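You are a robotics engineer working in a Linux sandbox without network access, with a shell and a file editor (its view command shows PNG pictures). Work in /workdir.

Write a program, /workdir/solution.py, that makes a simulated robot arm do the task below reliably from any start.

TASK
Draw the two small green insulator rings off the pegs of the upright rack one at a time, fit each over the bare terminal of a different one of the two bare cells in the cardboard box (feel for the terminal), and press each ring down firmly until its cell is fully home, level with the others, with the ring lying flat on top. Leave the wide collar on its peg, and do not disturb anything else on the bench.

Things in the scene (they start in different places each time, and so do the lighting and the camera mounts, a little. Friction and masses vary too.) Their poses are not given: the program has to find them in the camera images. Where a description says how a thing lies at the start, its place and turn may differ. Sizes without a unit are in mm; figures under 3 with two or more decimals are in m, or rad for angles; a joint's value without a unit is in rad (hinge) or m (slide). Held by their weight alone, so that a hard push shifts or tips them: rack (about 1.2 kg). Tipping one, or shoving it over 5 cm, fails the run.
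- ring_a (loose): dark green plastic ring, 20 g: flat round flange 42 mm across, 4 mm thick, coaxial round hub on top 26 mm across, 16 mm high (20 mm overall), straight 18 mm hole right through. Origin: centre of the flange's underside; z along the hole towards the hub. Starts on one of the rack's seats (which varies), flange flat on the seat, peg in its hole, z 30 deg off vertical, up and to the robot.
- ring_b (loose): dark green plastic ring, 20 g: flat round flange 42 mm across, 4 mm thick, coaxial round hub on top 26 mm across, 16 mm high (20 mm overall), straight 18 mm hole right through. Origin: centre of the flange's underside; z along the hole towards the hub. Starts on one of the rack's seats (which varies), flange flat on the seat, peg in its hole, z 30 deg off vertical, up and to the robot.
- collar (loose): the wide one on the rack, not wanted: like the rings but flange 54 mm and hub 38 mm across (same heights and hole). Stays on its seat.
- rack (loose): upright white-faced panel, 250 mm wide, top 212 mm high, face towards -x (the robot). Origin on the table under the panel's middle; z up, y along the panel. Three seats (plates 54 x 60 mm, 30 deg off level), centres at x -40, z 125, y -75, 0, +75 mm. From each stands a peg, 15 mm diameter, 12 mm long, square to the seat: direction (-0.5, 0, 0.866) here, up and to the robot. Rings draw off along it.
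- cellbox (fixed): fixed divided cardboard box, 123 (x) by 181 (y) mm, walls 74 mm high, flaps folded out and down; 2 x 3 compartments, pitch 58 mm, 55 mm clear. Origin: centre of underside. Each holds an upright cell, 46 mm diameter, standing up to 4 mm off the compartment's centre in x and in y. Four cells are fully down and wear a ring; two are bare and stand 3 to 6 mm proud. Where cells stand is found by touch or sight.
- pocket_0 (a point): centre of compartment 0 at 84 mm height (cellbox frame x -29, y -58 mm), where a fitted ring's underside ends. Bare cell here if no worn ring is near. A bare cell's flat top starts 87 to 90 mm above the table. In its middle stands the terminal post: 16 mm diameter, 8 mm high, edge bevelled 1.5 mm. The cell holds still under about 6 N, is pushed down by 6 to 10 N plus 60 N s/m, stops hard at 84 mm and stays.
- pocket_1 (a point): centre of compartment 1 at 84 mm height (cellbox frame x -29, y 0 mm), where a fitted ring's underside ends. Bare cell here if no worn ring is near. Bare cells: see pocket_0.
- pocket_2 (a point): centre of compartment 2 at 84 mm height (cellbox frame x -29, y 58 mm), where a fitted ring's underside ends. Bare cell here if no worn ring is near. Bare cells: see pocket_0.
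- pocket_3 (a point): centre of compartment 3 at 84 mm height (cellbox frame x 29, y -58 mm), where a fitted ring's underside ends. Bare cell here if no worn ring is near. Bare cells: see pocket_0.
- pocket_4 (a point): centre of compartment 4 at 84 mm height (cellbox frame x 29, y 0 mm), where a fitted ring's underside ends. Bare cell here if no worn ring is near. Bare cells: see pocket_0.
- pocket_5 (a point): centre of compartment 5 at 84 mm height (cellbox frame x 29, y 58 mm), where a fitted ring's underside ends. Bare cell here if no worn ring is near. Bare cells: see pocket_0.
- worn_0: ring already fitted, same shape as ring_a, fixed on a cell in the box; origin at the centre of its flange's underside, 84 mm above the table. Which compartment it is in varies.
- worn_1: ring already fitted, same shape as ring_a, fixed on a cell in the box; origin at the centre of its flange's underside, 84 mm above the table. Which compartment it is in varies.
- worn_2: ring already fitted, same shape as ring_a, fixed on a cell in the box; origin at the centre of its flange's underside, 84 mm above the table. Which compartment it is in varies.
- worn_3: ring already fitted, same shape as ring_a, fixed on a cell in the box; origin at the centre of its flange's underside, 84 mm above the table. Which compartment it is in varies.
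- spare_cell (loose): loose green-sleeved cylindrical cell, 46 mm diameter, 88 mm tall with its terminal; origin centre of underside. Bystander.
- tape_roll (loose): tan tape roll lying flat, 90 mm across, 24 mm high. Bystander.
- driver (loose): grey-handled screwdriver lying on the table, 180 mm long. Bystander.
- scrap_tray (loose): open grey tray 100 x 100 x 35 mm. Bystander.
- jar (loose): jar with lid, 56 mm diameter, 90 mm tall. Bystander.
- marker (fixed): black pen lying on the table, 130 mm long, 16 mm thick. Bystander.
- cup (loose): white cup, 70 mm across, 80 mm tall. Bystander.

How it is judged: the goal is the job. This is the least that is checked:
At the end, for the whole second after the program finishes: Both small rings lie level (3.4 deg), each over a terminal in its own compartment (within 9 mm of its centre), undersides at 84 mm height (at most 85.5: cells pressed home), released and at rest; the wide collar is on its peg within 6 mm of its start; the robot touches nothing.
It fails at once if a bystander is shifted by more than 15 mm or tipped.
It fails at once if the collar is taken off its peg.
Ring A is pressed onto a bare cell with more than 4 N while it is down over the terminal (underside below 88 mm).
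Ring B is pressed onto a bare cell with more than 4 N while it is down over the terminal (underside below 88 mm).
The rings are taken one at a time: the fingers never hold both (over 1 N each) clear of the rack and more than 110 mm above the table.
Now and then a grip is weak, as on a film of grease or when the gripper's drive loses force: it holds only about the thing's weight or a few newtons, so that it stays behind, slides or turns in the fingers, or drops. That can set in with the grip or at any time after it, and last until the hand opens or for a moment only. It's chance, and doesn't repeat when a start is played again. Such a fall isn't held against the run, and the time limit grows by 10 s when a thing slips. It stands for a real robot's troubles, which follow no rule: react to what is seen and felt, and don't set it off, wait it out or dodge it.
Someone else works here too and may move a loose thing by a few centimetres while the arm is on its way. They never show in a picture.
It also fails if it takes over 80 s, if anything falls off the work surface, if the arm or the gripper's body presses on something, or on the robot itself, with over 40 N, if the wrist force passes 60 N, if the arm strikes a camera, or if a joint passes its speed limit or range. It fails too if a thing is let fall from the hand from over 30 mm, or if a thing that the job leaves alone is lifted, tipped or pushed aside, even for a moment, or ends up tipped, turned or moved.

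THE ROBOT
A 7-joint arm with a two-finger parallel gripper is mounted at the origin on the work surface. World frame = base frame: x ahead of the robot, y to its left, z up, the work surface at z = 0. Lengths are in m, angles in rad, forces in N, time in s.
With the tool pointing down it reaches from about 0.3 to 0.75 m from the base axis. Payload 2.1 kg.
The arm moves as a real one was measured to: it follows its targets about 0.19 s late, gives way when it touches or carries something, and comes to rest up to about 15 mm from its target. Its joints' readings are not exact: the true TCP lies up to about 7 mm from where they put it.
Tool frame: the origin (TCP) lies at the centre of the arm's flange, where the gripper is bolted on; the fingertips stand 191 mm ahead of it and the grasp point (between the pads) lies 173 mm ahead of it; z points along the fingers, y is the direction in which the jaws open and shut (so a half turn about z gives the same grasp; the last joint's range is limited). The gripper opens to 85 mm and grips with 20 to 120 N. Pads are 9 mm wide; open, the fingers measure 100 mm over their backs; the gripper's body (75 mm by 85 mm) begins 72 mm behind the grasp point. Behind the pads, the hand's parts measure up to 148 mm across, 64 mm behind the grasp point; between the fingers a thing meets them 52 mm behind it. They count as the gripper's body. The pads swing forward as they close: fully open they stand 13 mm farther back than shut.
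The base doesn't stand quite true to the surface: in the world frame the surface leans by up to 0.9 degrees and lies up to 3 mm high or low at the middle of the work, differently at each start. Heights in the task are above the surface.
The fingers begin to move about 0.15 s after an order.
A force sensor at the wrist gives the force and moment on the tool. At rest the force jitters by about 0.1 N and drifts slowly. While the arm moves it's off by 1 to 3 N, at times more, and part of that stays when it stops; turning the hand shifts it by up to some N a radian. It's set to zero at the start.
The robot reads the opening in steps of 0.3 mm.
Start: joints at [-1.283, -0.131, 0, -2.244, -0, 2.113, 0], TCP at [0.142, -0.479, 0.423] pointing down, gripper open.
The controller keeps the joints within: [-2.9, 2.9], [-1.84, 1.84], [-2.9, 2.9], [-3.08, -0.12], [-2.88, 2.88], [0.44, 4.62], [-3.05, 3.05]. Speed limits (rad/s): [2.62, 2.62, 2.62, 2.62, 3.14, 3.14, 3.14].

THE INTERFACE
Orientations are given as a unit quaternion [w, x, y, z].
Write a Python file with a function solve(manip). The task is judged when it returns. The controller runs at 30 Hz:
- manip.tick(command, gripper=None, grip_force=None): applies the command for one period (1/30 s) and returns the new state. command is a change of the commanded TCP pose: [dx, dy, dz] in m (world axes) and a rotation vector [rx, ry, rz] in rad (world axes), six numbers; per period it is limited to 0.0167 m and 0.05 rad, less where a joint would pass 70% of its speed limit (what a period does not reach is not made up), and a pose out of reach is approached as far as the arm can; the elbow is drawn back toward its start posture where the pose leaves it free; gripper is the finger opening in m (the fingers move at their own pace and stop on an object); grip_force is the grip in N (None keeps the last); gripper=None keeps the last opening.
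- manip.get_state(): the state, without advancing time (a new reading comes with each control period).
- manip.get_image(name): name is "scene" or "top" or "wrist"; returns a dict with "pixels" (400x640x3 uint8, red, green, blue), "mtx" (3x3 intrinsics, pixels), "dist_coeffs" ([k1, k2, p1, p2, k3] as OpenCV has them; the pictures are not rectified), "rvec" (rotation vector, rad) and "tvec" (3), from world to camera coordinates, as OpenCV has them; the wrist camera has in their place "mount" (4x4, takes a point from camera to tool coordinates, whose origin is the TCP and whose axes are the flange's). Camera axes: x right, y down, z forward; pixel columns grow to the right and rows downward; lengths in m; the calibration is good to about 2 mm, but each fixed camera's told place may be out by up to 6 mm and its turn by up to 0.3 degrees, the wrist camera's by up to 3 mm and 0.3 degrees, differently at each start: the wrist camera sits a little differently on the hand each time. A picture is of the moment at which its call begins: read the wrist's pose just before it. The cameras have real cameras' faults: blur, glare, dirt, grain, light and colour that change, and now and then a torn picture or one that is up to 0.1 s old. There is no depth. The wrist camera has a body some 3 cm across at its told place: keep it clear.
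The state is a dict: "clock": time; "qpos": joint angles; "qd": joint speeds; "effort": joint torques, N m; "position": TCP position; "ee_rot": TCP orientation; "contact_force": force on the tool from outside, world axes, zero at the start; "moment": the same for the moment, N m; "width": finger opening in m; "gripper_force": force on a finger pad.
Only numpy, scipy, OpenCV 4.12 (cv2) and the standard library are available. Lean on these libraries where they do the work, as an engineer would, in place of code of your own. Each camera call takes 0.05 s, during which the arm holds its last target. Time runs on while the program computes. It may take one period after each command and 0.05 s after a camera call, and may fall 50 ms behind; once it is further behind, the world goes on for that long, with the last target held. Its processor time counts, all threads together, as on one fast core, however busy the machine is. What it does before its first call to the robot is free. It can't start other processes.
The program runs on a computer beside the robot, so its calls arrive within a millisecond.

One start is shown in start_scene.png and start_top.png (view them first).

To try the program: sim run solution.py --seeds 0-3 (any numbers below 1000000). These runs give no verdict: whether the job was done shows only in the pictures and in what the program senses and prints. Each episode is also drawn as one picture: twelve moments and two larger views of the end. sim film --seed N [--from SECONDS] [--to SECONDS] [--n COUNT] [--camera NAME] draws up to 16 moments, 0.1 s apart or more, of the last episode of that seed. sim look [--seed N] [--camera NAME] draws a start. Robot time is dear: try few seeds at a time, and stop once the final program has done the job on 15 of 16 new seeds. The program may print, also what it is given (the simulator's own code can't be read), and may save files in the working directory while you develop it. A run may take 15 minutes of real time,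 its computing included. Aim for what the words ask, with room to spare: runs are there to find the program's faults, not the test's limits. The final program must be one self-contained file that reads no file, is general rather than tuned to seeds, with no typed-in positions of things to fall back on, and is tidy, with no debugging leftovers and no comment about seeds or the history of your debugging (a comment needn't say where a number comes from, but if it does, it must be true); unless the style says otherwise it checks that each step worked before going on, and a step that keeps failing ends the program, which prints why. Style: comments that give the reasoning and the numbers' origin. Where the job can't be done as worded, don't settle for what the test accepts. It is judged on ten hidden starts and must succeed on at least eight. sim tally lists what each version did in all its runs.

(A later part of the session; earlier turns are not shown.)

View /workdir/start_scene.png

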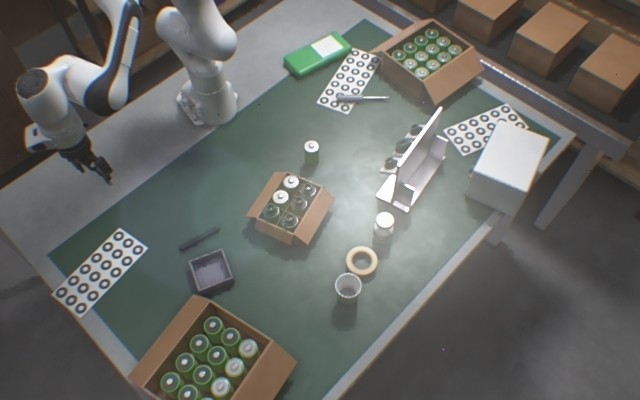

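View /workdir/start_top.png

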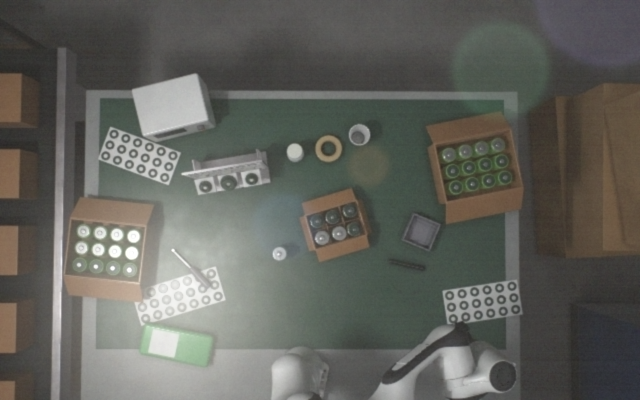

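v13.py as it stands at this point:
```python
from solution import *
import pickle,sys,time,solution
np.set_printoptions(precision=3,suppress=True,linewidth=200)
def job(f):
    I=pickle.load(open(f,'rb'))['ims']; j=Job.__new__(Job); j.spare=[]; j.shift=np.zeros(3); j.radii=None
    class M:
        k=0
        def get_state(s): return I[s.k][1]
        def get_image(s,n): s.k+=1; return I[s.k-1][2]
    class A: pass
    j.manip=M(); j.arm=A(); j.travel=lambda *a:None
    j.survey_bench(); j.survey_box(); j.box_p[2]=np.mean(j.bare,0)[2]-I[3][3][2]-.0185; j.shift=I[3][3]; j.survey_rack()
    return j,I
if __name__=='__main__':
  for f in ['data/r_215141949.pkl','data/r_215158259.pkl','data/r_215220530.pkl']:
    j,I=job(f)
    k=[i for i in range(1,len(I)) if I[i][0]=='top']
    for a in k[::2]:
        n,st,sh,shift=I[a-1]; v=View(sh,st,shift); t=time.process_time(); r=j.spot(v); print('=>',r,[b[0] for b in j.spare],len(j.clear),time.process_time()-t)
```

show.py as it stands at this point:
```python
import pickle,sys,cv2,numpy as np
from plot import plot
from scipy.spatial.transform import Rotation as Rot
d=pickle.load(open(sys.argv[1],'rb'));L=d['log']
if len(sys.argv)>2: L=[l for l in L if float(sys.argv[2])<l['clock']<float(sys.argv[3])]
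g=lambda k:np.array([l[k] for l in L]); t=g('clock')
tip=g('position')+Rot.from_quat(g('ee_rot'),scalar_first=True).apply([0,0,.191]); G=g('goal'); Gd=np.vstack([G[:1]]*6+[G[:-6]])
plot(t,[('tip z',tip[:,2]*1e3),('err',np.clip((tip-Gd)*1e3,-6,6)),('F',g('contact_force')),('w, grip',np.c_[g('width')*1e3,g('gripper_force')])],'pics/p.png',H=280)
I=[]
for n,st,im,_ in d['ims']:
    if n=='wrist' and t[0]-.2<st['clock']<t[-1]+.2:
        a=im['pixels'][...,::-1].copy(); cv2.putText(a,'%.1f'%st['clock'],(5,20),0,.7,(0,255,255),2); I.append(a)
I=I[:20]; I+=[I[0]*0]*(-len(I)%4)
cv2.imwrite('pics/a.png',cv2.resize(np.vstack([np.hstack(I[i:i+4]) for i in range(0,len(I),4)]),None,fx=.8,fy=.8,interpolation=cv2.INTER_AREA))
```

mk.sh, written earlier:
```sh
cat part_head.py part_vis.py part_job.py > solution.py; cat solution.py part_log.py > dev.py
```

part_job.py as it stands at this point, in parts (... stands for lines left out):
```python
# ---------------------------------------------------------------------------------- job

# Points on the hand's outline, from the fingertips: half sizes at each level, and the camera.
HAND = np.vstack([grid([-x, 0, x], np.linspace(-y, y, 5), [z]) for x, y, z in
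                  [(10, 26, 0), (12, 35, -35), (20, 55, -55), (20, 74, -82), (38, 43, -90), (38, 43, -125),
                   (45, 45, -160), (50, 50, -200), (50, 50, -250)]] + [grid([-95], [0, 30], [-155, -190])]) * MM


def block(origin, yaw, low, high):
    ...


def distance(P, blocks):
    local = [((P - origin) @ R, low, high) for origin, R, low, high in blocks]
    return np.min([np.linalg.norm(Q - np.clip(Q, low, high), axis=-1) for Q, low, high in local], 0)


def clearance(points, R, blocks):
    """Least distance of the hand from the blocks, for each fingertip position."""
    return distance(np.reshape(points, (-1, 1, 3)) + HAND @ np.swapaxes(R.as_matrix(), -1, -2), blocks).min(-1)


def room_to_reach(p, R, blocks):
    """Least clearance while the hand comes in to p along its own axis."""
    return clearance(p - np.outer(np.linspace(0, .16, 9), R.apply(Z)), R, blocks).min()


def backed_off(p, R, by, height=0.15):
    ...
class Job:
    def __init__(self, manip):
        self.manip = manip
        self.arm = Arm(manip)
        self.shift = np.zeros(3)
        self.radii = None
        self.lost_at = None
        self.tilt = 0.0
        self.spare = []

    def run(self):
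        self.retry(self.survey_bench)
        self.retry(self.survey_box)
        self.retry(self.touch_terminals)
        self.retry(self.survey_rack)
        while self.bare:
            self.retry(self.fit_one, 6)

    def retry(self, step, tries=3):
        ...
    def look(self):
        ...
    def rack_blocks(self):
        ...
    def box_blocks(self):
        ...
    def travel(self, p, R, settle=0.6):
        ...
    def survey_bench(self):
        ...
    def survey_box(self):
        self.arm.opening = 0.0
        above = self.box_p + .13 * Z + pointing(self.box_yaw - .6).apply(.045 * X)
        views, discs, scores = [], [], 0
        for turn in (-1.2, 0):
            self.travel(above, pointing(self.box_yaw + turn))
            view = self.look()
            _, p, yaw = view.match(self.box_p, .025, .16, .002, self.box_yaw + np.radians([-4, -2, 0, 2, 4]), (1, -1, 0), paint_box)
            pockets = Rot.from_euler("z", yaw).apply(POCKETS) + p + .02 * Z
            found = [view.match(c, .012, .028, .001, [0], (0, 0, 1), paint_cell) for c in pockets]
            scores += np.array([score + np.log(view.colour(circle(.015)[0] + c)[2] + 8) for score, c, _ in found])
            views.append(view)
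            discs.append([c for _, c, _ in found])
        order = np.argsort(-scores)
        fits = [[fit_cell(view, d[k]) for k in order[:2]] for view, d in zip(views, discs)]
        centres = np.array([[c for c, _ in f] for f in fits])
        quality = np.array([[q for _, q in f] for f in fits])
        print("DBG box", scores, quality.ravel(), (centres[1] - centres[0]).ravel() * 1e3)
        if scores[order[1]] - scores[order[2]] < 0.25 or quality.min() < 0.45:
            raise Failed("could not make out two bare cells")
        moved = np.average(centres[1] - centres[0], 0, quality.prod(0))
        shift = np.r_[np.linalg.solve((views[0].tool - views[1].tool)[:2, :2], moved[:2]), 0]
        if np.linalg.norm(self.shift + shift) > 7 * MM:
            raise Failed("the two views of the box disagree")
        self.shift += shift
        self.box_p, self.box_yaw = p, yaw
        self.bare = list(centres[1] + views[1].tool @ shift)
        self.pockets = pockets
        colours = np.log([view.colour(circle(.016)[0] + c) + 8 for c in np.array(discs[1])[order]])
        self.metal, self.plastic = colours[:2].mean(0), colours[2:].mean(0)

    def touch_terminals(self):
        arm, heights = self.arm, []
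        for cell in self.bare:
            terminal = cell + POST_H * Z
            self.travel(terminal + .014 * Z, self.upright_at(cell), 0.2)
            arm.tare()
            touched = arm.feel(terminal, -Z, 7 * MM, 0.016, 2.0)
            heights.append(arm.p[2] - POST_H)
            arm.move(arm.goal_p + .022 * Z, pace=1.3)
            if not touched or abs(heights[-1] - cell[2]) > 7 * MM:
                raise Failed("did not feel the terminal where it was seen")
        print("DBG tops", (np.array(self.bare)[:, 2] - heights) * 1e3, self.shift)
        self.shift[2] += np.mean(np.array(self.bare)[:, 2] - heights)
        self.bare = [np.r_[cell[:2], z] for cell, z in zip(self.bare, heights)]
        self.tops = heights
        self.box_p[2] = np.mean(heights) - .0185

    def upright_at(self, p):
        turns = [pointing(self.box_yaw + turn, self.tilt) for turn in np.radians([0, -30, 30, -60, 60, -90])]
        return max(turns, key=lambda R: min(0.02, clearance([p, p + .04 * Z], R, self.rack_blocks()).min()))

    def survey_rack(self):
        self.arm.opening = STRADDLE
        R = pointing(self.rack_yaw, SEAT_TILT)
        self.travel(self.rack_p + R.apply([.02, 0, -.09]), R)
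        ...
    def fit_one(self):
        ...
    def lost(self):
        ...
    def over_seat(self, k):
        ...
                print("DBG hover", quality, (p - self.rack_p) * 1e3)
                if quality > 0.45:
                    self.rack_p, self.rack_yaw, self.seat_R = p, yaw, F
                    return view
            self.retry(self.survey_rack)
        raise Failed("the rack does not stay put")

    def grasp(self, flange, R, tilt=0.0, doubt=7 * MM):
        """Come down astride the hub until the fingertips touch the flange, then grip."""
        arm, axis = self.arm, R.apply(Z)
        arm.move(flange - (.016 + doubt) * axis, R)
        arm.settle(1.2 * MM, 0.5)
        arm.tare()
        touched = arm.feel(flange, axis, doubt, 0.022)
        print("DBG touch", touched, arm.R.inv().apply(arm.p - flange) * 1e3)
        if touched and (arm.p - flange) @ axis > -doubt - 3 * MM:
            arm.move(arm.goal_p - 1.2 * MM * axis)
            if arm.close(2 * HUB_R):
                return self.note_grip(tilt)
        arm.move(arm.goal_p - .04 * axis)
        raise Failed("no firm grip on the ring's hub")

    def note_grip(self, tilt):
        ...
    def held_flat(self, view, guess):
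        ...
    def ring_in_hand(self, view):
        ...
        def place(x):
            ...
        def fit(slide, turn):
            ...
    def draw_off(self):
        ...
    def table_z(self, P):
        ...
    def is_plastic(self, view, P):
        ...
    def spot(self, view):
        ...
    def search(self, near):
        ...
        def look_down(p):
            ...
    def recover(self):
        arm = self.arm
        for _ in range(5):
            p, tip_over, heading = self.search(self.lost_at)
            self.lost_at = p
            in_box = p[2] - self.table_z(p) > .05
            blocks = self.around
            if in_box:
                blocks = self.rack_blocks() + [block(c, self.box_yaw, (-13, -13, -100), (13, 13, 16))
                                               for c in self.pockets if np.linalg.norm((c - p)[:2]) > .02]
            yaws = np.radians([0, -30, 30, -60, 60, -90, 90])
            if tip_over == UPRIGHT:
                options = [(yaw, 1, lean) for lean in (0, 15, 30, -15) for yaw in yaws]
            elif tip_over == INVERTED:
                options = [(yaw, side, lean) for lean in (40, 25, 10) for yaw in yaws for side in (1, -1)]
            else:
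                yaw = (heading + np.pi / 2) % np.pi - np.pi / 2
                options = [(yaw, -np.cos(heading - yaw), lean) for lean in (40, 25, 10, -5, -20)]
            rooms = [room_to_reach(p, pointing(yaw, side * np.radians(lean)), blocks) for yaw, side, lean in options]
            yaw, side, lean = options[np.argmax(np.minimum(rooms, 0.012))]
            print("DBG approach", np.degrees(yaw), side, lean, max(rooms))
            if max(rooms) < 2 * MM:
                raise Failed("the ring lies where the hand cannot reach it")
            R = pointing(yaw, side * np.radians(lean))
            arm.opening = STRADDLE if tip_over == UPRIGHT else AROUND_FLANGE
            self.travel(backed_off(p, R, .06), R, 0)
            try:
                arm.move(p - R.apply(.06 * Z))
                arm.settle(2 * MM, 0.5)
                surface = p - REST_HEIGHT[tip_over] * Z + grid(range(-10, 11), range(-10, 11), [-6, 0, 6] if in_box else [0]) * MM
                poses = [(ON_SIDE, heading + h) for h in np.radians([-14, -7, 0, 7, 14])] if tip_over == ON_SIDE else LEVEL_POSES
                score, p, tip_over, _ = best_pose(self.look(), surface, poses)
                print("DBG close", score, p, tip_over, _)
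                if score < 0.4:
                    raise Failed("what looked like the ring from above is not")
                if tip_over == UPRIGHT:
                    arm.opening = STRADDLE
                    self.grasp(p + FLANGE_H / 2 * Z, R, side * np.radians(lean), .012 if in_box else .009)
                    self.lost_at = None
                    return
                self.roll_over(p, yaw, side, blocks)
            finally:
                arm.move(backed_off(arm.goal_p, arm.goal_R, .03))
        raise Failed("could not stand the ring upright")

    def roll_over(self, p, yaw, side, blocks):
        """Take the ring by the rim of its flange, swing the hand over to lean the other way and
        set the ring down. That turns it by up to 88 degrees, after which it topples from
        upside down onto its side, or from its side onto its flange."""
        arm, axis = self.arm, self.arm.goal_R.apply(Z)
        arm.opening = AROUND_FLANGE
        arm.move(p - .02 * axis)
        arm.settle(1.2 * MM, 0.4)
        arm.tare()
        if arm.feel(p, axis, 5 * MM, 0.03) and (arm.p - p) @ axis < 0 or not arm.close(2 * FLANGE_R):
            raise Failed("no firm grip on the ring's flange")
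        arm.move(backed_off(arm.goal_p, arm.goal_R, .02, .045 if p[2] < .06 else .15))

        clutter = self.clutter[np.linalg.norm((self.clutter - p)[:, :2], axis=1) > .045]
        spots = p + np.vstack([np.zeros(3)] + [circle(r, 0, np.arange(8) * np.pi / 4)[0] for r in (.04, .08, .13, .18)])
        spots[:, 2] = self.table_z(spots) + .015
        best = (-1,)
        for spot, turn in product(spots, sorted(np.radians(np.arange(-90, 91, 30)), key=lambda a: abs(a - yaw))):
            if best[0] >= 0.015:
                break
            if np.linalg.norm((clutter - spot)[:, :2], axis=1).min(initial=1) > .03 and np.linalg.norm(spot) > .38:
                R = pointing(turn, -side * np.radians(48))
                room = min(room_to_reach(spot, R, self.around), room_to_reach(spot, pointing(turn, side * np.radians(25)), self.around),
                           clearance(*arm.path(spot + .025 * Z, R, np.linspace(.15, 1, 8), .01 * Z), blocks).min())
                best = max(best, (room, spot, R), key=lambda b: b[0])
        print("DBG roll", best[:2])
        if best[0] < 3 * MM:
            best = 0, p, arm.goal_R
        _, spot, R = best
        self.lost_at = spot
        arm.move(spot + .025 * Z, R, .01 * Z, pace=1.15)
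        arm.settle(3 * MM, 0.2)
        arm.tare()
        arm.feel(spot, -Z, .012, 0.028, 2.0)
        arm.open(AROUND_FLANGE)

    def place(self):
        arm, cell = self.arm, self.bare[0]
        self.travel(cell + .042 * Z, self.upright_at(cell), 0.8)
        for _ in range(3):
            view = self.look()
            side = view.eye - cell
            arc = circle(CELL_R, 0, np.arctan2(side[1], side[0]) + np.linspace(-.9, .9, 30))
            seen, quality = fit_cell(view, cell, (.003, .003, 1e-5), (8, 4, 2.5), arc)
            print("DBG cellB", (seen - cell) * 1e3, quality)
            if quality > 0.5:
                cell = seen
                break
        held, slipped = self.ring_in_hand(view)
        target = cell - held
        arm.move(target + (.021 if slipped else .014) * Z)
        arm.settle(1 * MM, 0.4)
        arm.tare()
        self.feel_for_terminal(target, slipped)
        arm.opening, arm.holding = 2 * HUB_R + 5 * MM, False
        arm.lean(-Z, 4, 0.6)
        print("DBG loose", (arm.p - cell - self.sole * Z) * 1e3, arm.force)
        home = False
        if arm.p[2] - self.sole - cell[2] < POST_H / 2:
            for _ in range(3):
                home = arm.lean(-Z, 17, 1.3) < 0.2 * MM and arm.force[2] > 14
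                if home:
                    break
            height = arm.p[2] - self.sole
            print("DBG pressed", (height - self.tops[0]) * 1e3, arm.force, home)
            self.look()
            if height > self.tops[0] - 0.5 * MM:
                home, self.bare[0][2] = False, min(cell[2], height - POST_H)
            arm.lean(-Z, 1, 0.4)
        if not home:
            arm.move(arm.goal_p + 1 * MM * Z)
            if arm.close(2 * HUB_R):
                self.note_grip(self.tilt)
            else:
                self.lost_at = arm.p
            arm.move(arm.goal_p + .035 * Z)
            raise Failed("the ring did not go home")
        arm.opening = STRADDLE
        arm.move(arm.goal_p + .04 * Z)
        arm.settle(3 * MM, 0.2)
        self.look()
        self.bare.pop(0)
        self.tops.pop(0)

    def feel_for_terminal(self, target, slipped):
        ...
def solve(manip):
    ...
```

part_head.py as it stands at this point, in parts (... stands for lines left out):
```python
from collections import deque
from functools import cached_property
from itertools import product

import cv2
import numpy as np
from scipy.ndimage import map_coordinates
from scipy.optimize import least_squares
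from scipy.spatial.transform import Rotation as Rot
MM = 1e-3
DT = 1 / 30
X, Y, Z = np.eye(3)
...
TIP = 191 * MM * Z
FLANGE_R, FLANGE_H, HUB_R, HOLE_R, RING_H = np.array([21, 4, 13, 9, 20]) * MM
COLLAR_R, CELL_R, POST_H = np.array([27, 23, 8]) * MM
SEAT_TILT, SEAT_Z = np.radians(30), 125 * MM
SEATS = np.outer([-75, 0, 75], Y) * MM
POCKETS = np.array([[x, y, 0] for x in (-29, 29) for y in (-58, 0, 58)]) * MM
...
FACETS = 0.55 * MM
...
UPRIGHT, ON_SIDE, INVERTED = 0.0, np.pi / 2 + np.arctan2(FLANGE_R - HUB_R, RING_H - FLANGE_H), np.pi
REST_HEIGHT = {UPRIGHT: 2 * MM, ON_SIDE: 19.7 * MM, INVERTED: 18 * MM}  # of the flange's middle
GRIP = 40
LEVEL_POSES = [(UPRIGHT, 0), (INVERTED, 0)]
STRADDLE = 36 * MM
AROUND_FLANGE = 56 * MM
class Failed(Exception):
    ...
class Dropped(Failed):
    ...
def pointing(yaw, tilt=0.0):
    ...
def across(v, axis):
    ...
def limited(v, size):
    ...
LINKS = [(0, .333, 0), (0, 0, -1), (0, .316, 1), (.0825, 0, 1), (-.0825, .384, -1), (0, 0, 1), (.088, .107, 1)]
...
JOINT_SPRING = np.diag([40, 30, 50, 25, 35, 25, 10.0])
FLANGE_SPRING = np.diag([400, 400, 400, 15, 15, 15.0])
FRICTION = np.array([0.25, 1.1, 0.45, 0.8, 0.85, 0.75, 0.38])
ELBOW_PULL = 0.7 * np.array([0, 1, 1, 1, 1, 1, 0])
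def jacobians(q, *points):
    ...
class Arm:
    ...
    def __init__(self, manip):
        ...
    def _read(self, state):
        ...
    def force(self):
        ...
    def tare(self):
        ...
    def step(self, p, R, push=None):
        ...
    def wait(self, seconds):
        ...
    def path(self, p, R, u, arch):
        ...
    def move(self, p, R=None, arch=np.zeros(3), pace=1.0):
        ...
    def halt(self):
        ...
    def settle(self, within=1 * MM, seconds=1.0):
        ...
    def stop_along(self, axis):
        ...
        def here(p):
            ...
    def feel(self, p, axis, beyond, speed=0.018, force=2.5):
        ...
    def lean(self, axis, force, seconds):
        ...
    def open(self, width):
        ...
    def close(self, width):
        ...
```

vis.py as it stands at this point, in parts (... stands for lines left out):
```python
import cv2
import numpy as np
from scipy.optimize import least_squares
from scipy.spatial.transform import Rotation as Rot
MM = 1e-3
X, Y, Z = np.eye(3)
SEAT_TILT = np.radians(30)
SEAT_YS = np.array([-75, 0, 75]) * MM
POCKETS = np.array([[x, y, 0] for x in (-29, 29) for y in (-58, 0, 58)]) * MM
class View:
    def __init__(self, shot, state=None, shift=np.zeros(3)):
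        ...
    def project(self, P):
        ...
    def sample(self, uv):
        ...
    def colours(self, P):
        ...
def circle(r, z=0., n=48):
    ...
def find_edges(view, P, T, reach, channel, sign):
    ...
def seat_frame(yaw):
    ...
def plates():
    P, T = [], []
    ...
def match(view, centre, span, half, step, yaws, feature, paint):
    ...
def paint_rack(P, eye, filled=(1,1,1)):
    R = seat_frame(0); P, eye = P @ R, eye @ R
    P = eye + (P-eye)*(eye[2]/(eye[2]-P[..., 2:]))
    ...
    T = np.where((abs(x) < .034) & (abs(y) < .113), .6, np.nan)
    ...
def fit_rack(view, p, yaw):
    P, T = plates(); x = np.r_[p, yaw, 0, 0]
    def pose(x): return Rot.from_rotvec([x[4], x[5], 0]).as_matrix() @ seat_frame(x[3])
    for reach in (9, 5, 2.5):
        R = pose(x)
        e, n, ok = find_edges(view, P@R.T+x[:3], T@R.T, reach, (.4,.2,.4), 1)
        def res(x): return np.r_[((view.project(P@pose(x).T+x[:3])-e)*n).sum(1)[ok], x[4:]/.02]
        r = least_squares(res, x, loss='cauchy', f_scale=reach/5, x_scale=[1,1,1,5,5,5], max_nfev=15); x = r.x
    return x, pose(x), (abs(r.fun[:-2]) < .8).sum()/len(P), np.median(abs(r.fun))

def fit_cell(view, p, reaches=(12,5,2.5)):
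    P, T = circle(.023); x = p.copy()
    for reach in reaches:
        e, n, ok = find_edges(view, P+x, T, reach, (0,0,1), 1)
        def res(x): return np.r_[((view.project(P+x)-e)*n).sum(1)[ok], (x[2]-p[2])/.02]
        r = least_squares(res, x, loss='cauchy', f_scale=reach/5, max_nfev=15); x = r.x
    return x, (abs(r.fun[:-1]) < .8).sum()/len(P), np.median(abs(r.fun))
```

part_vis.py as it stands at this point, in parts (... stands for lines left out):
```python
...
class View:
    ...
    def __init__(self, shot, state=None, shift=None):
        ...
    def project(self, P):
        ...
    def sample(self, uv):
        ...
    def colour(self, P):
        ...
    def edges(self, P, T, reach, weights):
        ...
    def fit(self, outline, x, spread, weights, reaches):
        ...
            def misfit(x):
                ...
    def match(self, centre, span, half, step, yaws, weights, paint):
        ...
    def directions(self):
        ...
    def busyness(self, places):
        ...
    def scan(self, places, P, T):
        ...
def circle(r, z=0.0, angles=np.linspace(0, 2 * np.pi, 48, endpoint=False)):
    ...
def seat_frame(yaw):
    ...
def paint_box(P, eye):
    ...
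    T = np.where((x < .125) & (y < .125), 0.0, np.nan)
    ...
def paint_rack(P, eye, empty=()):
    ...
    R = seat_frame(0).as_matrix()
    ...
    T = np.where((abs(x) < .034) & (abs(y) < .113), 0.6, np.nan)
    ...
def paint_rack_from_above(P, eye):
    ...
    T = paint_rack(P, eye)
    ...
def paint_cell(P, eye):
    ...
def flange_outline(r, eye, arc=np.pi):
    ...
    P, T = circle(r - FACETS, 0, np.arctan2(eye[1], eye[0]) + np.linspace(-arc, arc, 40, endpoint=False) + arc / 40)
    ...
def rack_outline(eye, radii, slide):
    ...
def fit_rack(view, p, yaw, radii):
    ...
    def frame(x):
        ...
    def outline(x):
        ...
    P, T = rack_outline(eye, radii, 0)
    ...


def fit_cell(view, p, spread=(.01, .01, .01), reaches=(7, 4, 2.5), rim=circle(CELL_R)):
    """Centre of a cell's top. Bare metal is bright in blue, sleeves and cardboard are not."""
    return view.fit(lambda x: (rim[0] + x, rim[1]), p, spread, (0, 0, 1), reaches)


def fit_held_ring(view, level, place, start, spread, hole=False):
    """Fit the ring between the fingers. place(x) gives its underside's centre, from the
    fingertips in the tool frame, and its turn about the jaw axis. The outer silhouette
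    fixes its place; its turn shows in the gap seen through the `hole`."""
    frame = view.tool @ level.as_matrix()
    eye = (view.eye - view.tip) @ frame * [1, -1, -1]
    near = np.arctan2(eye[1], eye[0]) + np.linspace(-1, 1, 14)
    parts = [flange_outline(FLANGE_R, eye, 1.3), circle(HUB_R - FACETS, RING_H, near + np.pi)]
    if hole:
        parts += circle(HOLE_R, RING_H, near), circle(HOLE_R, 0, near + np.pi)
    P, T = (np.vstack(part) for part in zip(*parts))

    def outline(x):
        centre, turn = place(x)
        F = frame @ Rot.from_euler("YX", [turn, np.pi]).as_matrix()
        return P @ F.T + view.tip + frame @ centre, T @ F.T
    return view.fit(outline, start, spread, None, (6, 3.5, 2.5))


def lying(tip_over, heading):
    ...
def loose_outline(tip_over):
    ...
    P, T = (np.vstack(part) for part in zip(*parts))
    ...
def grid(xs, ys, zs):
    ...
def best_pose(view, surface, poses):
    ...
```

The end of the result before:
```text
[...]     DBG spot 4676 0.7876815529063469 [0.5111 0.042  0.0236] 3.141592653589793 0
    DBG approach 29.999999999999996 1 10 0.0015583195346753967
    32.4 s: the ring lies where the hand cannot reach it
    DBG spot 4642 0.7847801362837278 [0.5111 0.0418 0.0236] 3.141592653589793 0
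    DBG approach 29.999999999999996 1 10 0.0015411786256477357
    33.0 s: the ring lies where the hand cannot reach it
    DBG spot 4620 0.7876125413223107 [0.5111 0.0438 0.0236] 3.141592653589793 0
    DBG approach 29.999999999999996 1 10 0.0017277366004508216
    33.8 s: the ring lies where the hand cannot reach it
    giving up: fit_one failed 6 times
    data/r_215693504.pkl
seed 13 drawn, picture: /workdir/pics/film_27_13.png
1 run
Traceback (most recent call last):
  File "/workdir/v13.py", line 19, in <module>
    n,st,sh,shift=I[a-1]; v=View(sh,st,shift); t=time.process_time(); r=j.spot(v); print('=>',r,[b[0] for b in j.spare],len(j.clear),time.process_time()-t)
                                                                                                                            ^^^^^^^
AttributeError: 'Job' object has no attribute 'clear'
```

```bash
cd /workdir; python3 - <<'E'
s=open('part_job.py').read()
a=s.index("# Points on the hand's"); b=s.index("def block")
s=s[:a]+'''@cache
def hand(opening):
    """Points on the hand's outline, from the fingertips: half sizes at each level, and the camera."""
    gap = opening / 2 / MM
    levels = [(6, gap + 8, 0), (10, gap + 17, -35), (20, gap + 32, -55), (20, 74, -82),
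              (38, 43, -90), (38, 43, -125), (45, 45, -160), (50, 50, -200), (50, 50, -250)]
    parts = [grid([-x, 0, x], np.linspace(-y, y, 5), [z]) for x, y, z in levels]
    return np.vstack(parts + [grid([-95], [0, 30], [-155, -190])]) * MM


'''+s[b:]
s=s.replace("def clearance(points, R, blocks):","def clearance(points, R, blocks, opening=STRADDLE):").replace("+ HAND @","+ hand(opening) @")
s=s.replace("def room_to_reach(p, R, blocks):","def room_to_reach(p, R, blocks, opening):").replace("R.apply(Z)), R, blocks).min()","R.apply(Z)), R, blocks, opening).min()")
s=s.replace("yaws = np.radians([0, -30, 30, -60, 60, -90, 90])","yaws = np.radians(sorted(range(-90, 91, 15), key=abs))").replace("for lean in (40, 25, 10) for","for lean in (40, 20, 0) for")
s=s.replace('''            rooms = [room_to_reach(p, pointing(yaw, side * np.radians(lean)), blocks) for''','''            opening = STRADDLE if tip_over == UPRIGHT else AROUND_FLANGE
            rooms = [room_to_reach(p, pointing(yaw, side * np.radians(lean)), blocks, opening) for''')
s=s.replace("if max(rooms) < 2 * MM:","if max(rooms) < 3 * MM:").replace("arm.opening = STRADDLE if tip_over == UPRIGHT else AROUND_FLANGE","arm.opening = opening")
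a=s.index("        arm.move(backed_off(arm.goal_p, arm.goal_R, .02, .045"); b=s.index("        arm.settle(3 * MM, 0.2)\n        arm.tare()")
s=s[:a]+'''        arm.move(backed_off(arm.goal_p, arm.goal_R, .02, .045))
        spot, R = self.free_spot(p, yaw, side)
        self.lost_at = spot
        low_way = arm.path(spot + .025 * Z, R, np.linspace(0, 1, 12), .01 * Z)
        if clearance(*low_way, self.around, AROUND_FLANGE).min() > 0.012:
            arm.move(spot + .025 * Z, R, .01 * Z, pace=1.15)
        else:
            arm.move(backed_off(arm.goal_p, arm.goal_R, .01))
            self.travel(backed_off(spot, R, .06), R, 0)
            arm.move(spot + .025 * Z)
'''+s[b:]
s=s.replace('''    def place(self):''','''    def free_spot(self, p, yaw, side):
        """The nearest bare patch of bench, and a hand orientation there, with room to set
        the ring down and to take it again from the other side."""
        clutter = self.clutter[np.linalg.norm((self.clutter - p)[:, :2], axis=1) > .045]
        spots = p + np.vstack([np.zeros(3)] + [circle(r, 0, np.arange(8) * np.pi / 4)[0] for r in (.04, .08, .12, .17)])
        spots[:, 2] = self.table_z(spots) + .015
        spots = [s for s in spots if np.linalg.norm(s) > .38 and np.linalg.norm((clutter - s)[:, :2], axis=1).min(initial=1) > .03]
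        for spot, turn in product(spots, sorted(np.radians(np.arange(-90, 91, 30)), key=lambda a: abs(a - yaw))):
            leans = [pointing(turn, side * lean) for lean in np.radians([-48, 40])]
            if all(room_to_reach(spot, R, self.around, AROUND_FLANGE) > 0.015 for R in leans):
                return spot, leans[0]
        raise RuntimeError("there is no room to turn the ring over")

    def place(self):''')
s=s.replace("self.roll_over(p, yaw, side, blocks)","self.roll_over(p, yaw, side)").replace("def roll_over(self, p, yaw, side, blocks)","def roll_over(self, p, yaw, side)")
open('part_job.py','w').write(s)
E
sed -i 's/import cached_property/import cache, cached_property/' part_head.py; sh mk.sh; sim run dev.py --seeds 20-25 | grep -vE "DBG (bench|box|collar|rack|hover|seat|tops|touch)|drawn"
```

```text
seed 20: ran (42.48 s, 0.31 s of it while the program computed)
  peaks (forces smoothed over 0.04 s; joint_speed as a share of its limit): {'wrist_N': 18.33, 'joint_speed': 0.37}
  printed:
    DBG gripped [ 0.2043 -0.3019] 0.7592592592592593
    DBG cellB [-0.2168  0.0761 -0.    ] 0.9
    DBG flat [ 0.163  -0.3758] 0.8333333333333334 -0.0018259225310397864
    DBG down [ 0.1824 -0.0724  0.0266] [-0.1322  0.0672  3.2564]
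    DBG loose [ 0.1085  0.6045 -0.9098] [-0.237   0.926   4.6361]
    DBG pressed -6.473827402158905 [-0.2437  0.9606 17.0241] True
    DBG gripped [ 0.5874 -0.3155] 0.8333333333333334
    DBG cellB [-1.8948  0.9936 -0.    ] 0.9666666666666667
    DBG flat [ 0.5525 -0.2492] 0.7407407407407407 -0.0024440641423736143
    DBG down [ 0.2689 -0.1465  0.0479] [-0.6005  0.4669  2.967 ]
    DBG loose [-0.8662  0.2438 -1.1944] [-1.189   0.4928  5.6067]
    DBG pressed -5.601299510430896 [-0.7115  0.2958 16.8949] True
    data/r_215794080.pkl
seed 21: ran (41.12 s, 0.32 s of it while the program computed)
  peaks (forces smoothed over 0.04 s; joint_speed as a share of its limit): {'wrist_N': 18.64, 'joint_speed': 0.53}
  printed:
    DBG gripped [ 0.998  -0.0586] 0.7037037037037037
    DBG cellB [-0.8816 -0.1251 -0.    ] 0.8
    DBG flat [ 0.4618 -0.0676] 0.7777777777777778 -0.00025536940989676527
    DBG down [ 0.6515 -0.0034  0.4269] [ 0.3774 -0.0234  2.8715]
    DBG loose [-0.5714  0.1046 -1.268 ] [-0.1856  0.1866  4.0563]
    DBG pressed -6.451186636299012 [-0.4661  0.3397 17.2316] True
    DBG gripped [0.9464 0.0254] 0.7962962962962963
    DBG cellB [ 0.4382 -0.015  -0.    ] 0.9
    DBG flat [ 0.4468 -0.1008] 0.6481481481481481 -0.0031027006653685536
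    DBG down [ 0.6342 -0.1929 -0.0207] [-0.4631  0.2316  2.8722]
    DBG loose [-0.1586  1.2242 -1.2172] [-0.1415  0.9772  4.2347]
    DBG pressed -7.091426413027402 [-0.4251  0.5601 16.9863] True
    data/r_215792639.pkl
seed 22: ran (40.77 s, 0.3 s of it while the program computed)
  peaks (forces smoothed over 0.04 s; joint_speed as a share of its limit): {'wrist_N': 18.66, 'joint_speed': 0.37}
  printed:
    DBG gripped [-0.1089 -0.0342] 0.6851851851851852
    DBG cellB [-1.1939  0.6526 -0.    ] 0.8
    DBG flat [-0.8248 -0.0527] 0.7777777777777778 0.024845219920459384
    DBG down [ 0.5298 -0.1733 -0.1174] [-0.3446  0.2432  2.5975]
    DBG loose [ 0.6538  0.0693 -1.0937] [-0.8854  0.5261  5.0403]
    DBG pressed -7.242221607371785 [-0.6564  0.1914 16.906 ] True
    DBG gripped [0.6603 0.056 ] 0.7037037037037037
    DBG cellB [-0.273   1.1862 -0.    ] 0.9666666666666667
    DBG flat [-0.0388 -0.1075] 0.7777777777777778 -0.0023264877944500916
    DBG down [ 0.2947 -0.0512 -0.0263] [-0.4883  0.1564  2.5081]
    DBG loose [-0.08    0.3923 -1.0661] [-0.592   0.7036  4.544 ]
    DBG pressed -5.3968910374507795 [-0.9849  0.5008 16.9276] True
    data/r_215790648.pkl
seed 23: ran (23.63 s, 0.22 s of it while the program computed)
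  peaks (forces smoothed over 0.04 s; joint_speed as a share of its limit): {'wrist_N': 4.32, 'joint_speed': 0.37}
  printed:
    11.0 s: did not feel the terminal where it was seen
    16.7 s: did not feel the terminal where it was seen
    22.3 s: did not feel the terminal where it was seen
    giving up: touch_terminals failed 3 times
    data/r_215758766.pkl
seed 24: ran (13.82 s, 0.21 s of it while the program computed)
  peaks (forces smoothed over 0.04 s; joint_speed as a share of its limit): {'wrist_N': 4.48, 'joint_speed': 0.37}
  printed:
    7.9 s: did not feel the terminal where it was seen
    10.2 s: did not feel the terminal where it was seen
    12.5 s: did not feel the terminal where it was seen
    giving up: touch_terminals failed 3 times
    data/r_215783107.pkl
seed 25: ran (53.81 s, 0.31 s of it while the program computed)
  peaks (forces smoothed over 0.04 s; joint_speed as a share of its limit): {'wrist_N': 19.14, 'joint_speed': 0.37}
  printed:
    DBG gripped [ 2.4486 -0.23  ] 0.5
    DBG cellB [ 0.0698  0.6968 -0.    ] 0.8666666666666667
    DBG flat [ 2.2487 -0.3122] 0.8888888888888888 0.0001539001099803088
    DBG down [ 0.2843 -0.1044 -0.2297] [-0.4727  0.4123  2.6866]
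    DBG loose [-1.8782  1.3321 -0.9282] [0.225  0.98   4.1895]
    DBG pressed -7.223296792191746 [-0.9216  0.9929 16.6115] True
    DBG gripped [ 0.661  -0.1583] 0.5925925925925926
    34.1 s: the grip weakened, so the ring was put back on its peg
    DBG gripped [ 0.4613 -0.2707] 0.48148148148148145
    40.5 s: the grip weakened, so the ring was put back on its peg
    DBG gripped [ 0.2754 -0.3052] 0.5740740740740741
    DBG cellB [-1.0794  2.2436 -0.    ] 0.9666666666666667
    DBG flat [ 0.1624 -0.3464] 0.6851851851851852 -0.0011065103128960606
    DBG down [-0.0599  0.0089  0.1884] [-0.6225 -0.1242  2.7033]
    DBG loose [-0.3693  0.0493 -1.0895] [-0.5454  0.3487  4.0862]
    DBG pressed -4.49106025619489 [-0.9681  0.3804 16.8018] True
    data/r_215883206.pkl
6 run
```

```bash
cd /workdir; cat > v14.py <<'E'
from v13 import *
for f in ['data/r_215758766.pkl','data/r_215783107.pkl']:
    d=pickle.load(open(f,'rb'));I=d['ims']; j=Job.__new__(Job); j.shift=np.zeros(3)
    class M:
        k=0
        def get_state(s): return I[s.k][1]
        def get_image(s,n): s.k+=1; return I[s.k-1][2]
    class A: pass
    j.manip=M(); j.arm=A(); j.travel=lambda *a:None
    j.survey_bench(); j.survey_box(); print(j.bare,j.shift)
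    for l in d['log']:
        if l['contact_force'][2]>2.5 and l['clock']>6: print(round(l['clock'],2),l['position']+Rot.from_quat(l['ee_rot'],scalar_first=True).apply(TIP),l['contact_force'])
E
python3 v14.py; python3 show.py data/r_215783107.pkl; cp pics/a.png pics/a1.png; cp pics/p.png pics/p1.png; python3 show.py data/r_215758766.pkl; python3 -c "
import cv2,numpy as np
cv2.imwrite('pics/a.png',np.vstack([cv2.imread('pics/a.png'),cv2.imread('pics/a1.png')])[:,:1030])"
```

View /workdir/pics/a.png

```text
DBG bench 0.8128798859108154 0.7789439422866942
DBG box [12.697 10.335 10.416 10.359 12.604 10.339] [0.854 0.938 0.958 0.938] [-0.153 -0.847 -1.193 -0.191 -1.278 -0.719]
[array([ 0.543, -0.245,  0.102]), array([ 0.595, -0.182,  0.105])] [ 0.001 -0.     0.   ]
7.83 [ 0.543 -0.245  0.104] [-2.553  1.739  4.144]
7.87 [ 0.543 -0.245  0.104] [-2.722  1.209  4.817]
7.9 [ 0.543 -0.245  0.104] [-2.597  1.327  3.817]
10.73 [ 0.595 -0.182  0.105] [-2.268  1.215  4.971]
10.8 [ 0.595 -0.182  0.105] [-2.161  1.241  3.039]
13.5 [ 0.543 -0.245  0.104] [-2.836  1.624  4.273]
13.53 [ 0.543 -0.245  0.104] [-1.91   1.124  3.645]
16.43 [ 0.595 -0.182  0.105] [-2.696  1.164  3.041]
16.47 [ 0.595 -0.182  0.105] [-1.896  0.993  3.873]
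19.17 [ 0.543 -0.245  0.104] [-2.65   1.188  5.179]
19.2 [ 0.543 -0.245  0.104] [-1.828  1.094  2.701]
19.27 [ 0.543 -0.245  0.104] [-1.862  1.082  2.789]
22.1 [ 0.595 -0.182  0.105] [-2.657  0.932  4.569]
22.13 [ 0.595 -0.182  0.105] [-2.069  0.71   3.104]
DBG bench 0.801483576503122 0.7674285807255792
DBG box [11.087 12.75  10.998 11.081 12.769 10.858] [0.75  0.729 0.979 0.917] [-1.211 -6.689  2.195 -0.545 -6.359  1.589]
[array([ 0.514, -0.178,  0.098]), array([ 0.459, -0.172,  0.097])] [ 0.005 -0.003  0.   ]
7.66 [ 0.514 -0.178  0.098] [-1.84   0.256  5.468]
7.69 [ 0.514 -0.178  0.098] [-1.553  0.246  3.857]
7.72 [ 0.514 -0.178  0.098] [-1.707  0.165  3.181]
7.76 [ 0.514 -0.178  0.098] [-1.262  0.038  2.539]
9.96 [ 0.514 -0.178  0.098] [-1.589  0.516  5.849]
9.99 [ 0.514 -0.178  0.098] [-1.353  0.385  2.735]
10.03 [ 0.514 -0.178  0.098] [-1.399  0.295  3.71 ]
10.06 [ 0.514 -0.178  0.098] [-1.231  0.089  3.284]
12.26 [ 0.514 -0.178  0.098] [-1.127  0.638  6.27 ]
12.29 [ 0.514 -0.178  0.098] [-1.683  0.452  3.178]
12.32 [ 0.514 -0.178  0.098] [-1.419  0.22   5.049]
```

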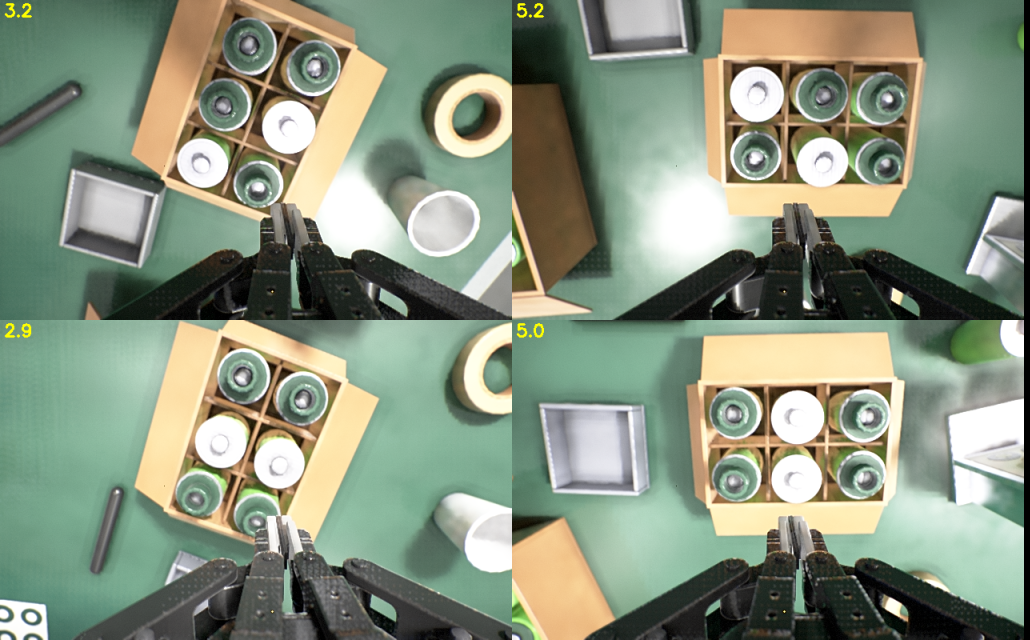

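```bash
cd /workdir; python3 - <<'E'
s=open('part_vis.py').read()
a=s.index("def fit_cell"); b=s.index("def fit_held_ring")
s=s[:a]+'''def fit_cell(view, p, radius, spread, reaches=(7, 4, 2.5), angles=np.linspace(0, 2 * np.pi, 48, endpoint=False)):
    """Centre, radius and quality of fit of a cell's top. `spread` is the doubt in x, y, z
    and radius. Bare metal is bright in blue; sleeves and cardboard are not."""
    P, T = circle(1.0, 0, angles)
    x, quality = view.fit(lambda x: (x[3] * P + x[:3], T), np.r_[p, radius], np.maximum(spread, 1e-5), (0, 0, 1), reaches)
    return x[:3], x[3], quality


'''+s[b:]
open('part_vis.py','w').write(s)
s=open('part_job.py').read()
s=s.replace("        self.shift = np.zeros(3)\n","        self.shift = 2 * MM * Z\n")
s=s.replace("        self.retry(self.touch_terminals)\n","")
a=s.index("        order = np.argsort(-scores)"); b=s.index("    def upright_at")
s=s[:a]+'''        order = np.argsort(-scores)
        fits = [fit_cell(view, discs[1][k], CELL_R, (.01, .01, .01, 0)) for k in order[:2]]
        print("DBG box", scores, fits)
        if scores[order[1]] - scores[order[2]] < 0.5 or min(quality for *_, quality in fits) < 0.45:
            raise Failed("could not make out two bare cells")
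        self.box_p, self.box_yaw, self.pockets = p, yaw, pockets
        colours = np.log([view.colour(circle(.016)[0] + discs[1][k]) + 8 for k in order])
        self.metal, self.plastic = colours[:2].mean(0), colours[2:].mean(0)
        self.tops = [self.touch_terminal(cell) for cell, *_ in fits]
        self.box_p[2] = np.mean(self.tops) - .0185
        self.calibrate(views, [[d[k] for k in order[:2]] for d in discs])

    def touch_terminal(self, cell):
        """Height of a bare cell's top, felt with the shut fingers well below the 6 N that move
        it. Sight is not enough: in bright light the top blooms and looks up to 10 mm nearer."""
        arm, terminal = self.arm, cell + POST_H * Z
        self.travel(terminal + .011 * Z, self.upright_at(cell), 0.2)
        arm.tare()
        touched = arm.feel(terminal, -Z, 16 * MM, 0.016, 2.0)
        top = arm.p[2] - POST_H
        print("DBG tops", (cell[2] - top) * 1e3)
        arm.move(arm.goal_p + .024 * Z, pace=1.3)
        if not touched or top > cell[2] + 7 * MM:
            raise Failed("did not feel the terminal where it was seen")
        return top

    def calibrate(self, views, discs):
        """Between the two views the hand only turned about its axis, so whatever the cells
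        seem to have moved is due to the camera not sitting where it is said to."""
        fits = [[fit_cell(view, view.eye + (c - view.eye) * (top - view.eye[2]) / (c - view.eye)[2], CELL_R, (.01, .01, 0, .002))
                 for c, top in zip(seen, self.tops)] for view, seen in zip(views, discs)]
        centres, radii, quality = (np.array([[fit[k] for fit in row] for row in fits]) for k in range(3))
        moved = np.average(centres[1] - centres[0], 0, quality.prod(0) ** 2 + 1e-6)
        shift = np.r_[np.linalg.solve((views[0].tool - views[1].tool)[:2, :2], moved[:2]), 0]
        print("DBG cal", shift * 1e3, radii.ravel() * 1e3, quality.ravel())
        if quality.min(0).max() < 0.45 or np.linalg.norm(shift) > 7 * MM:
            raise Failed("the two views of the box disagree")
        self.shift = self.shift + shift
        self.bare = list(centres[1] + views[1].tool @ shift)
        # Bloom is a number of pixels, which is fewer millimetres from close by.
        self.rim = CELL_R + 0.7 * (radii[1].mean() - CELL_R)

'''+s[b:]
s=s.replace('''            side = view.eye - cell
            arc = circle(CELL_R, 0, np.arctan2(side[1], side[0]) + np.linspace(-.9, .9, 30))
            seen, quality = fit_cell(view, cell, (.003, .003, 1e-5), (8, 4, 2.5), arc)''','''            arc = np.arctan2(*(view.eye - cell)[1::-1]) + np.linspace(-.9, .9, 30)
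            seen, _, quality = fit_cell(view, cell, self.rim, (.003, .003, 0, 0), (8, 4, 2.5), arc)''')
s=s.replace("self.tops[0] - 0.5 * MM","self.tops[0] - 1.5 * MM").replace("doubt=7 * MM","doubt=8 * MM")
open('part_job.py','w').write(s)
E
sh mk.sh; sim run dev.py --seeds 23,24,26,27,28,29 | grep -vE "DBG (bench|box|collar|rack|hover|seat)|drawn"
```

```text
seed 23: ran (40.89 s, 0.29 s of it while the program computed)
  peaks (forces smoothed over 0.04 s; joint_speed as a share of its limit): {'wrist_N': 18.67, 'joint_speed': 0.46}
  printed:
    DBG tops 3.3629941489097814
    DBG tops 5.876921446460612
    DBG cal [-0.6002  0.0526  0.    ] [23.3994 23.5855 23.2966 23.5119] [0.9167 0.9167 0.9167 0.9792]
    DBG touch True [ 0.5625 -0.3825  7.3634]
    DBG gripped [2.8633 0.0718] 0.6481481481481481
    DBG cellB [ 0.326  -1.1745  0.    ] 0.8666666666666667
    DBG flat [ 2.7356 -0.1643] 0.7592592592592593 0.04921966500914087
    DBG down [ 0.4677 -0.1683  0.046 ] [-0.1645  0.632   2.6458]
    DBG loose [-2.7383  0.4974 -0.9968] [-0.4552  0.938   4.9633]
    DBG pressed -5.229463382174421 [-0.5717  0.5518 16.8932] True
    DBG touch True [ 0.5476 -0.4231  7.164 ]
    DBG gripped [2.8216 0.0247] 0.5740740740740741
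    DBG cellB [-0.908   0.3746  0.    ] 0.8
    DBG flat [2.2694 0.0581] 0.7222222222222222 0.030359562143092562
    DBG down [ 0.1806 -0.0792  0.0309] [-0.4051  0.206   3.2623]
    DBG loose [-2.1407  0.9943 -0.9996] [-0.7285  0.9536  5.1902]
    DBG pressed -5.9115327521097605 [-0.4098  0.7883 16.9475] True
    data/r_216000669.pkl
seed 24: ran (41.39 s, 0.66 s of it while the program computed)
  peaks (forces smoothed over 0.04 s; joint_speed as a share of its limit): {'wrist_N': 18.12, 'joint_speed': 0.37}
  printed:
    DBG tops 5.624542033132881
    DBG tops 3.522850412378986
    DBG cal [ 3.895  -3.1984  0.    ] [23.3191 23.1266 23.472  23.2989] [0.8333 0.7292 0.9792 0.9375]
    DBG touch True [0.2421 0.2369 0.2224]
    DBG gripped [ 1.6165 -0.4054] 0.6296296296296297
    DBG cellB [-0.2346  0.7063 -0.    ] 0.8666666666666667
    DBG flat [ 0.8736 -0.1149] 0.4444444444444444 0.025245970796238956
    DBG slipped (array([ 0.0022, -0.0004,  0.0079]), np.float64(0.024517075111212386)) 0.8414634146341463
    DBG down [ 0.7686 -0.1756 -3.6685] [-0.5564  0.2157  3.8972]
    DBG loose [-2.5029 -0.9075 -0.6958] [-0.7687 -0.1676  4.847 ]
    DBG pressed -4.506421645849662 [-0.6568 -0.5527 16.8911] True
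    DBG touch True [ 0.0174 -0.495   0.0561]
    30.5 s: weak grip, gripping again
    DBG gripped [ 1.7054 -0.5233] 0.25925925925925924
    DBG cellB [-0.9406 -0.2481 -0.    ] 0.7333333333333333
    DBG flat [ 2.9311 -0.1515] 0.5555555555555556 0.03917252511015818
    DBG slipped (array([ 0.0041, -0.0003,  0.0077]), np.float64(0.01542192113172105)) 0.6951219512195121
    DBG down [ 0.4711 -0.1511 -2.195 ] [-0.7204 -0.1731  3.4543]
    DBG loose [-4.6567  0.3115 -2.7983] [-0.9911  0.1882  5.531 ]
    DBG pressed -6.597767887683514 [-0.1674  0.1673 17.0865] True
    data/r_216007603.pkl
seed 26: ran (39.13 s, 0.33 s of it while the program computed)
  peaks (forces smoothed over 0.04 s; joint_speed as a share of its limit): {'wrist_N': 17.87, 'joint_speed': 0.37}
  printed:
    DBG tops -0.6576335763147645
    DBG tops -2.318438514137697
    DBG cal [-1.6421 -1.4511  0.    ] [22.9192 22.7712 22.9229 22.8114] [1.     0.9375 0.8542 0.875 ]
    DBG touch True [-0.0114  0.2161  0.8681]
    DBG gripped [ 0.9184 -0.296 ] 0.6666666666666666
    DBG cellB [-0.8935 -0.0359 -0.    ] 0.8
    DBG flat [ 0.0809 -0.4552] 0.7777777777777778 -0.00030324454830476833
    DBG down [ 0.2021 -0.1119  0.2493] [-0.7207  0.6236  3.2703]
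    DBG loose [-0.3241  0.139  -1.1769] [-1.0471  0.7987  4.8089]
    DBG pressed -5.861845756785389 [-0.6624  0.4456 16.8977] True
    DBG touch True [ 0.065  -0.0464  0.7903]
    DBG gripped [ 0.7286 -0.1811] 0.48148148148148145
    DBG cellB [-1.5814  0.4885 -0.    ] 0.8333333333333334
    DBG flat [ 0.2532 -0.3653] 0.6666666666666666 -0.009707077238427375
    DBG down [ 0.2272 -0.1506  0.093 ] [-1.2149  0.4566  3.2022]
    DBG loose [-0.3394  0.1317 -1.1183] [-1.1427  0.5849  4.6424]
    DBG pressed -6.393323188271932 [-0.8297  0.477  16.8656] True
    data/r_215998182.pkl
seed 27: ran (39.77 s, 0.3 s of it while the program computed)
  peaks (forces smoothed over 0.04 s; joint_speed as a share of its limit): {'wrist_N': 17.96, 'joint_speed': 0.37}
  printed:
    DBG tops -2.3059534371338564
    DBG tops -1.4627505506198264
    DBG cal [1.8556 1.5588 0.    ] [22.8479 22.8285 22.813  22.8784] [0.9375 0.9167 0.9167 0.9583]
    DBG touch True [ 0.8311  0.1212 -0.7609]
    DBG gripped [-0.0965  0.0862] 0.6111111111111112
    DBG cellB [-0.0734 -0.5544  0.    ] 0.9666666666666667
    DBG flat [-0.6063  0.3598] 0.5555555555555556 0.01352061456263329
    DBG down [0.0367 0.023  0.1395] [-0.8739 -0.2514  2.8378]
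    DBG loose [ 0.2974 -0.2322 -0.8388] [-1.0176 -0.1102  5.5564]
    DBG pressed -7.063988611469785 [-0.4085 -0.1878 17.0315] True
    DBG touch True [ 0.6624 -0.4038 -1.999 ]
    DBG gripped [-0.3781  0.1086] 0.7222222222222222
    DBG cellB [-1.3193 -0.868  -0.    ] 1.0
    DBG flat [-1.1697  0.2098] 0.5555555555555556 0.008283627954438176
    DBG down [ 0.6474 -0.1412  0.3932] [-0.3144  0.0094  3.1142]
    DBG loose [ 0.7915  0.1073 -1.5102] [-0.6724  0.0934  4.3707]
    DBG pressed -5.331865107247202 [ 0.4013 -0.0408 16.7141] True
    data/r_216004028.pkl
seed 28: ran (41.13 s, 0.43 s of it while the program computed)
  peaks (forces smoothed over 0.04 s; joint_speed as a share of its limit): {'wrist_N': 19.1, 'joint_speed': 0.37}
  printed:
    DBG tops -2.9833963839677455
    DBG tops -4.24929066088682
    DBG cal [ 3.3885 -1.6714  0.    ] [22.7912 22.6786 22.754  22.6743] [0.8333 0.9167 0.8333 0.8958]
    DBG touch True [0.7757 0.065  3.7061]
    DBG gripped [2.3583 0.2901] 0.6111111111111112
    DBG cellB [-1.8446  1.1505 -0.    ] 0.9333333333333333
    DBG flat [2.0455 0.2101] 0.4444444444444444 0.04496613047921665
    DBG slipped (array([0.0027, 0.0001, 0.0045]), np.float64(0.04496613047921665)) 0.5609756097560976
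    DBG down [ 0.1037  0.0029 -0.7105] [-1.3522  0.1126  3.0875]
    DBG loose [-3.04   -0.2181 -1.1775] [-1.2579 -0.1211  5.082 ]
    DBG pressed -5.270710734149809 [-0.4897 -0.2971 16.9187] True
    DBG touch True [ 0.242  -0.1368  2.1011]
    DBG gripped [1.0899 0.5253] 0.6666666666666666
    DBG cellB [-0.9036  0.0201 -0.    ] 0.9333333333333333
    DBG flat [0.7723 0.2946] 0.5740740740740741 0.0137007237598198
    DBG down [ 0.3719 -0.0642 -0.0798] [-0.4129 -0.1935  3.1885]
    DBG loose [-0.7866  0.3329 -1.0751] [-0.7114  0.116   4.5519]
    DBG pressed -6.858752173620891 [-0.6349  0.2744 17.2173] True
    data/r_216066877.pkl
seed 29: ran (39.95 s, 0.32 s of it while the program computed)
  peaks (forces smoothed over 0.04 s; joint_speed as a share of its limit): {'wrist_N': 18.89, 'joint_speed': 0.38}
  printed:
    DBG tops 4.288830291609397
    DBG tops 1.0852420576899364
    DBG cal [-0.6969 -0.3688  0.    ] [23.0224 23.1427 23.3757 23.102 ] [0.9375 0.8333 0.9583 0.875 ]
    DBG touch True [ 1.1106 -0.0401  1.645 ]
    DBG gripped [ 2.101  -0.1685] 0.48148148148148145
    DBG cellB [-0.8225  1.9549 -0.    ] 0.7666666666666667
    DBG flat [ 1.6739 -0.1061] 0.8148148148148148 0.00043391266501198347
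    DBG down [ 0.3383 -0.0674  0.0674] [-0.648  -0.0271  3.1488]
    DBG loose [-1.6777  1.4418 -0.7978] [-0.4001  1.0509  5.1123]
    DBG pressed -6.513824600438756 [-0.4063  0.6376 16.7738] True
    DBG touch True [ 0.692  -0.2057  1.4947]
    DBG gripped [0.6818 0.0496] 0.6481481481481481
    DBG cellB [-0.5568  0.0929 -0.    ] 0.8666666666666667
    DBG flat [ 0.0944 -0.2851] 0.7222222222222222 0.026617393954955288
    DBG down [ 0.0444 -0.122   0.187 ] [-0.4335 -0.3073  2.6868]
    DBG loose [ 0.0064  0.4686 -0.6906] [-0.0007  0.4093  5.0302]
    DBG pressed -4.9676227633790315 [-0.0979  0.7223 16.9708] True
    data/r_216067139.pkl
6 run
```

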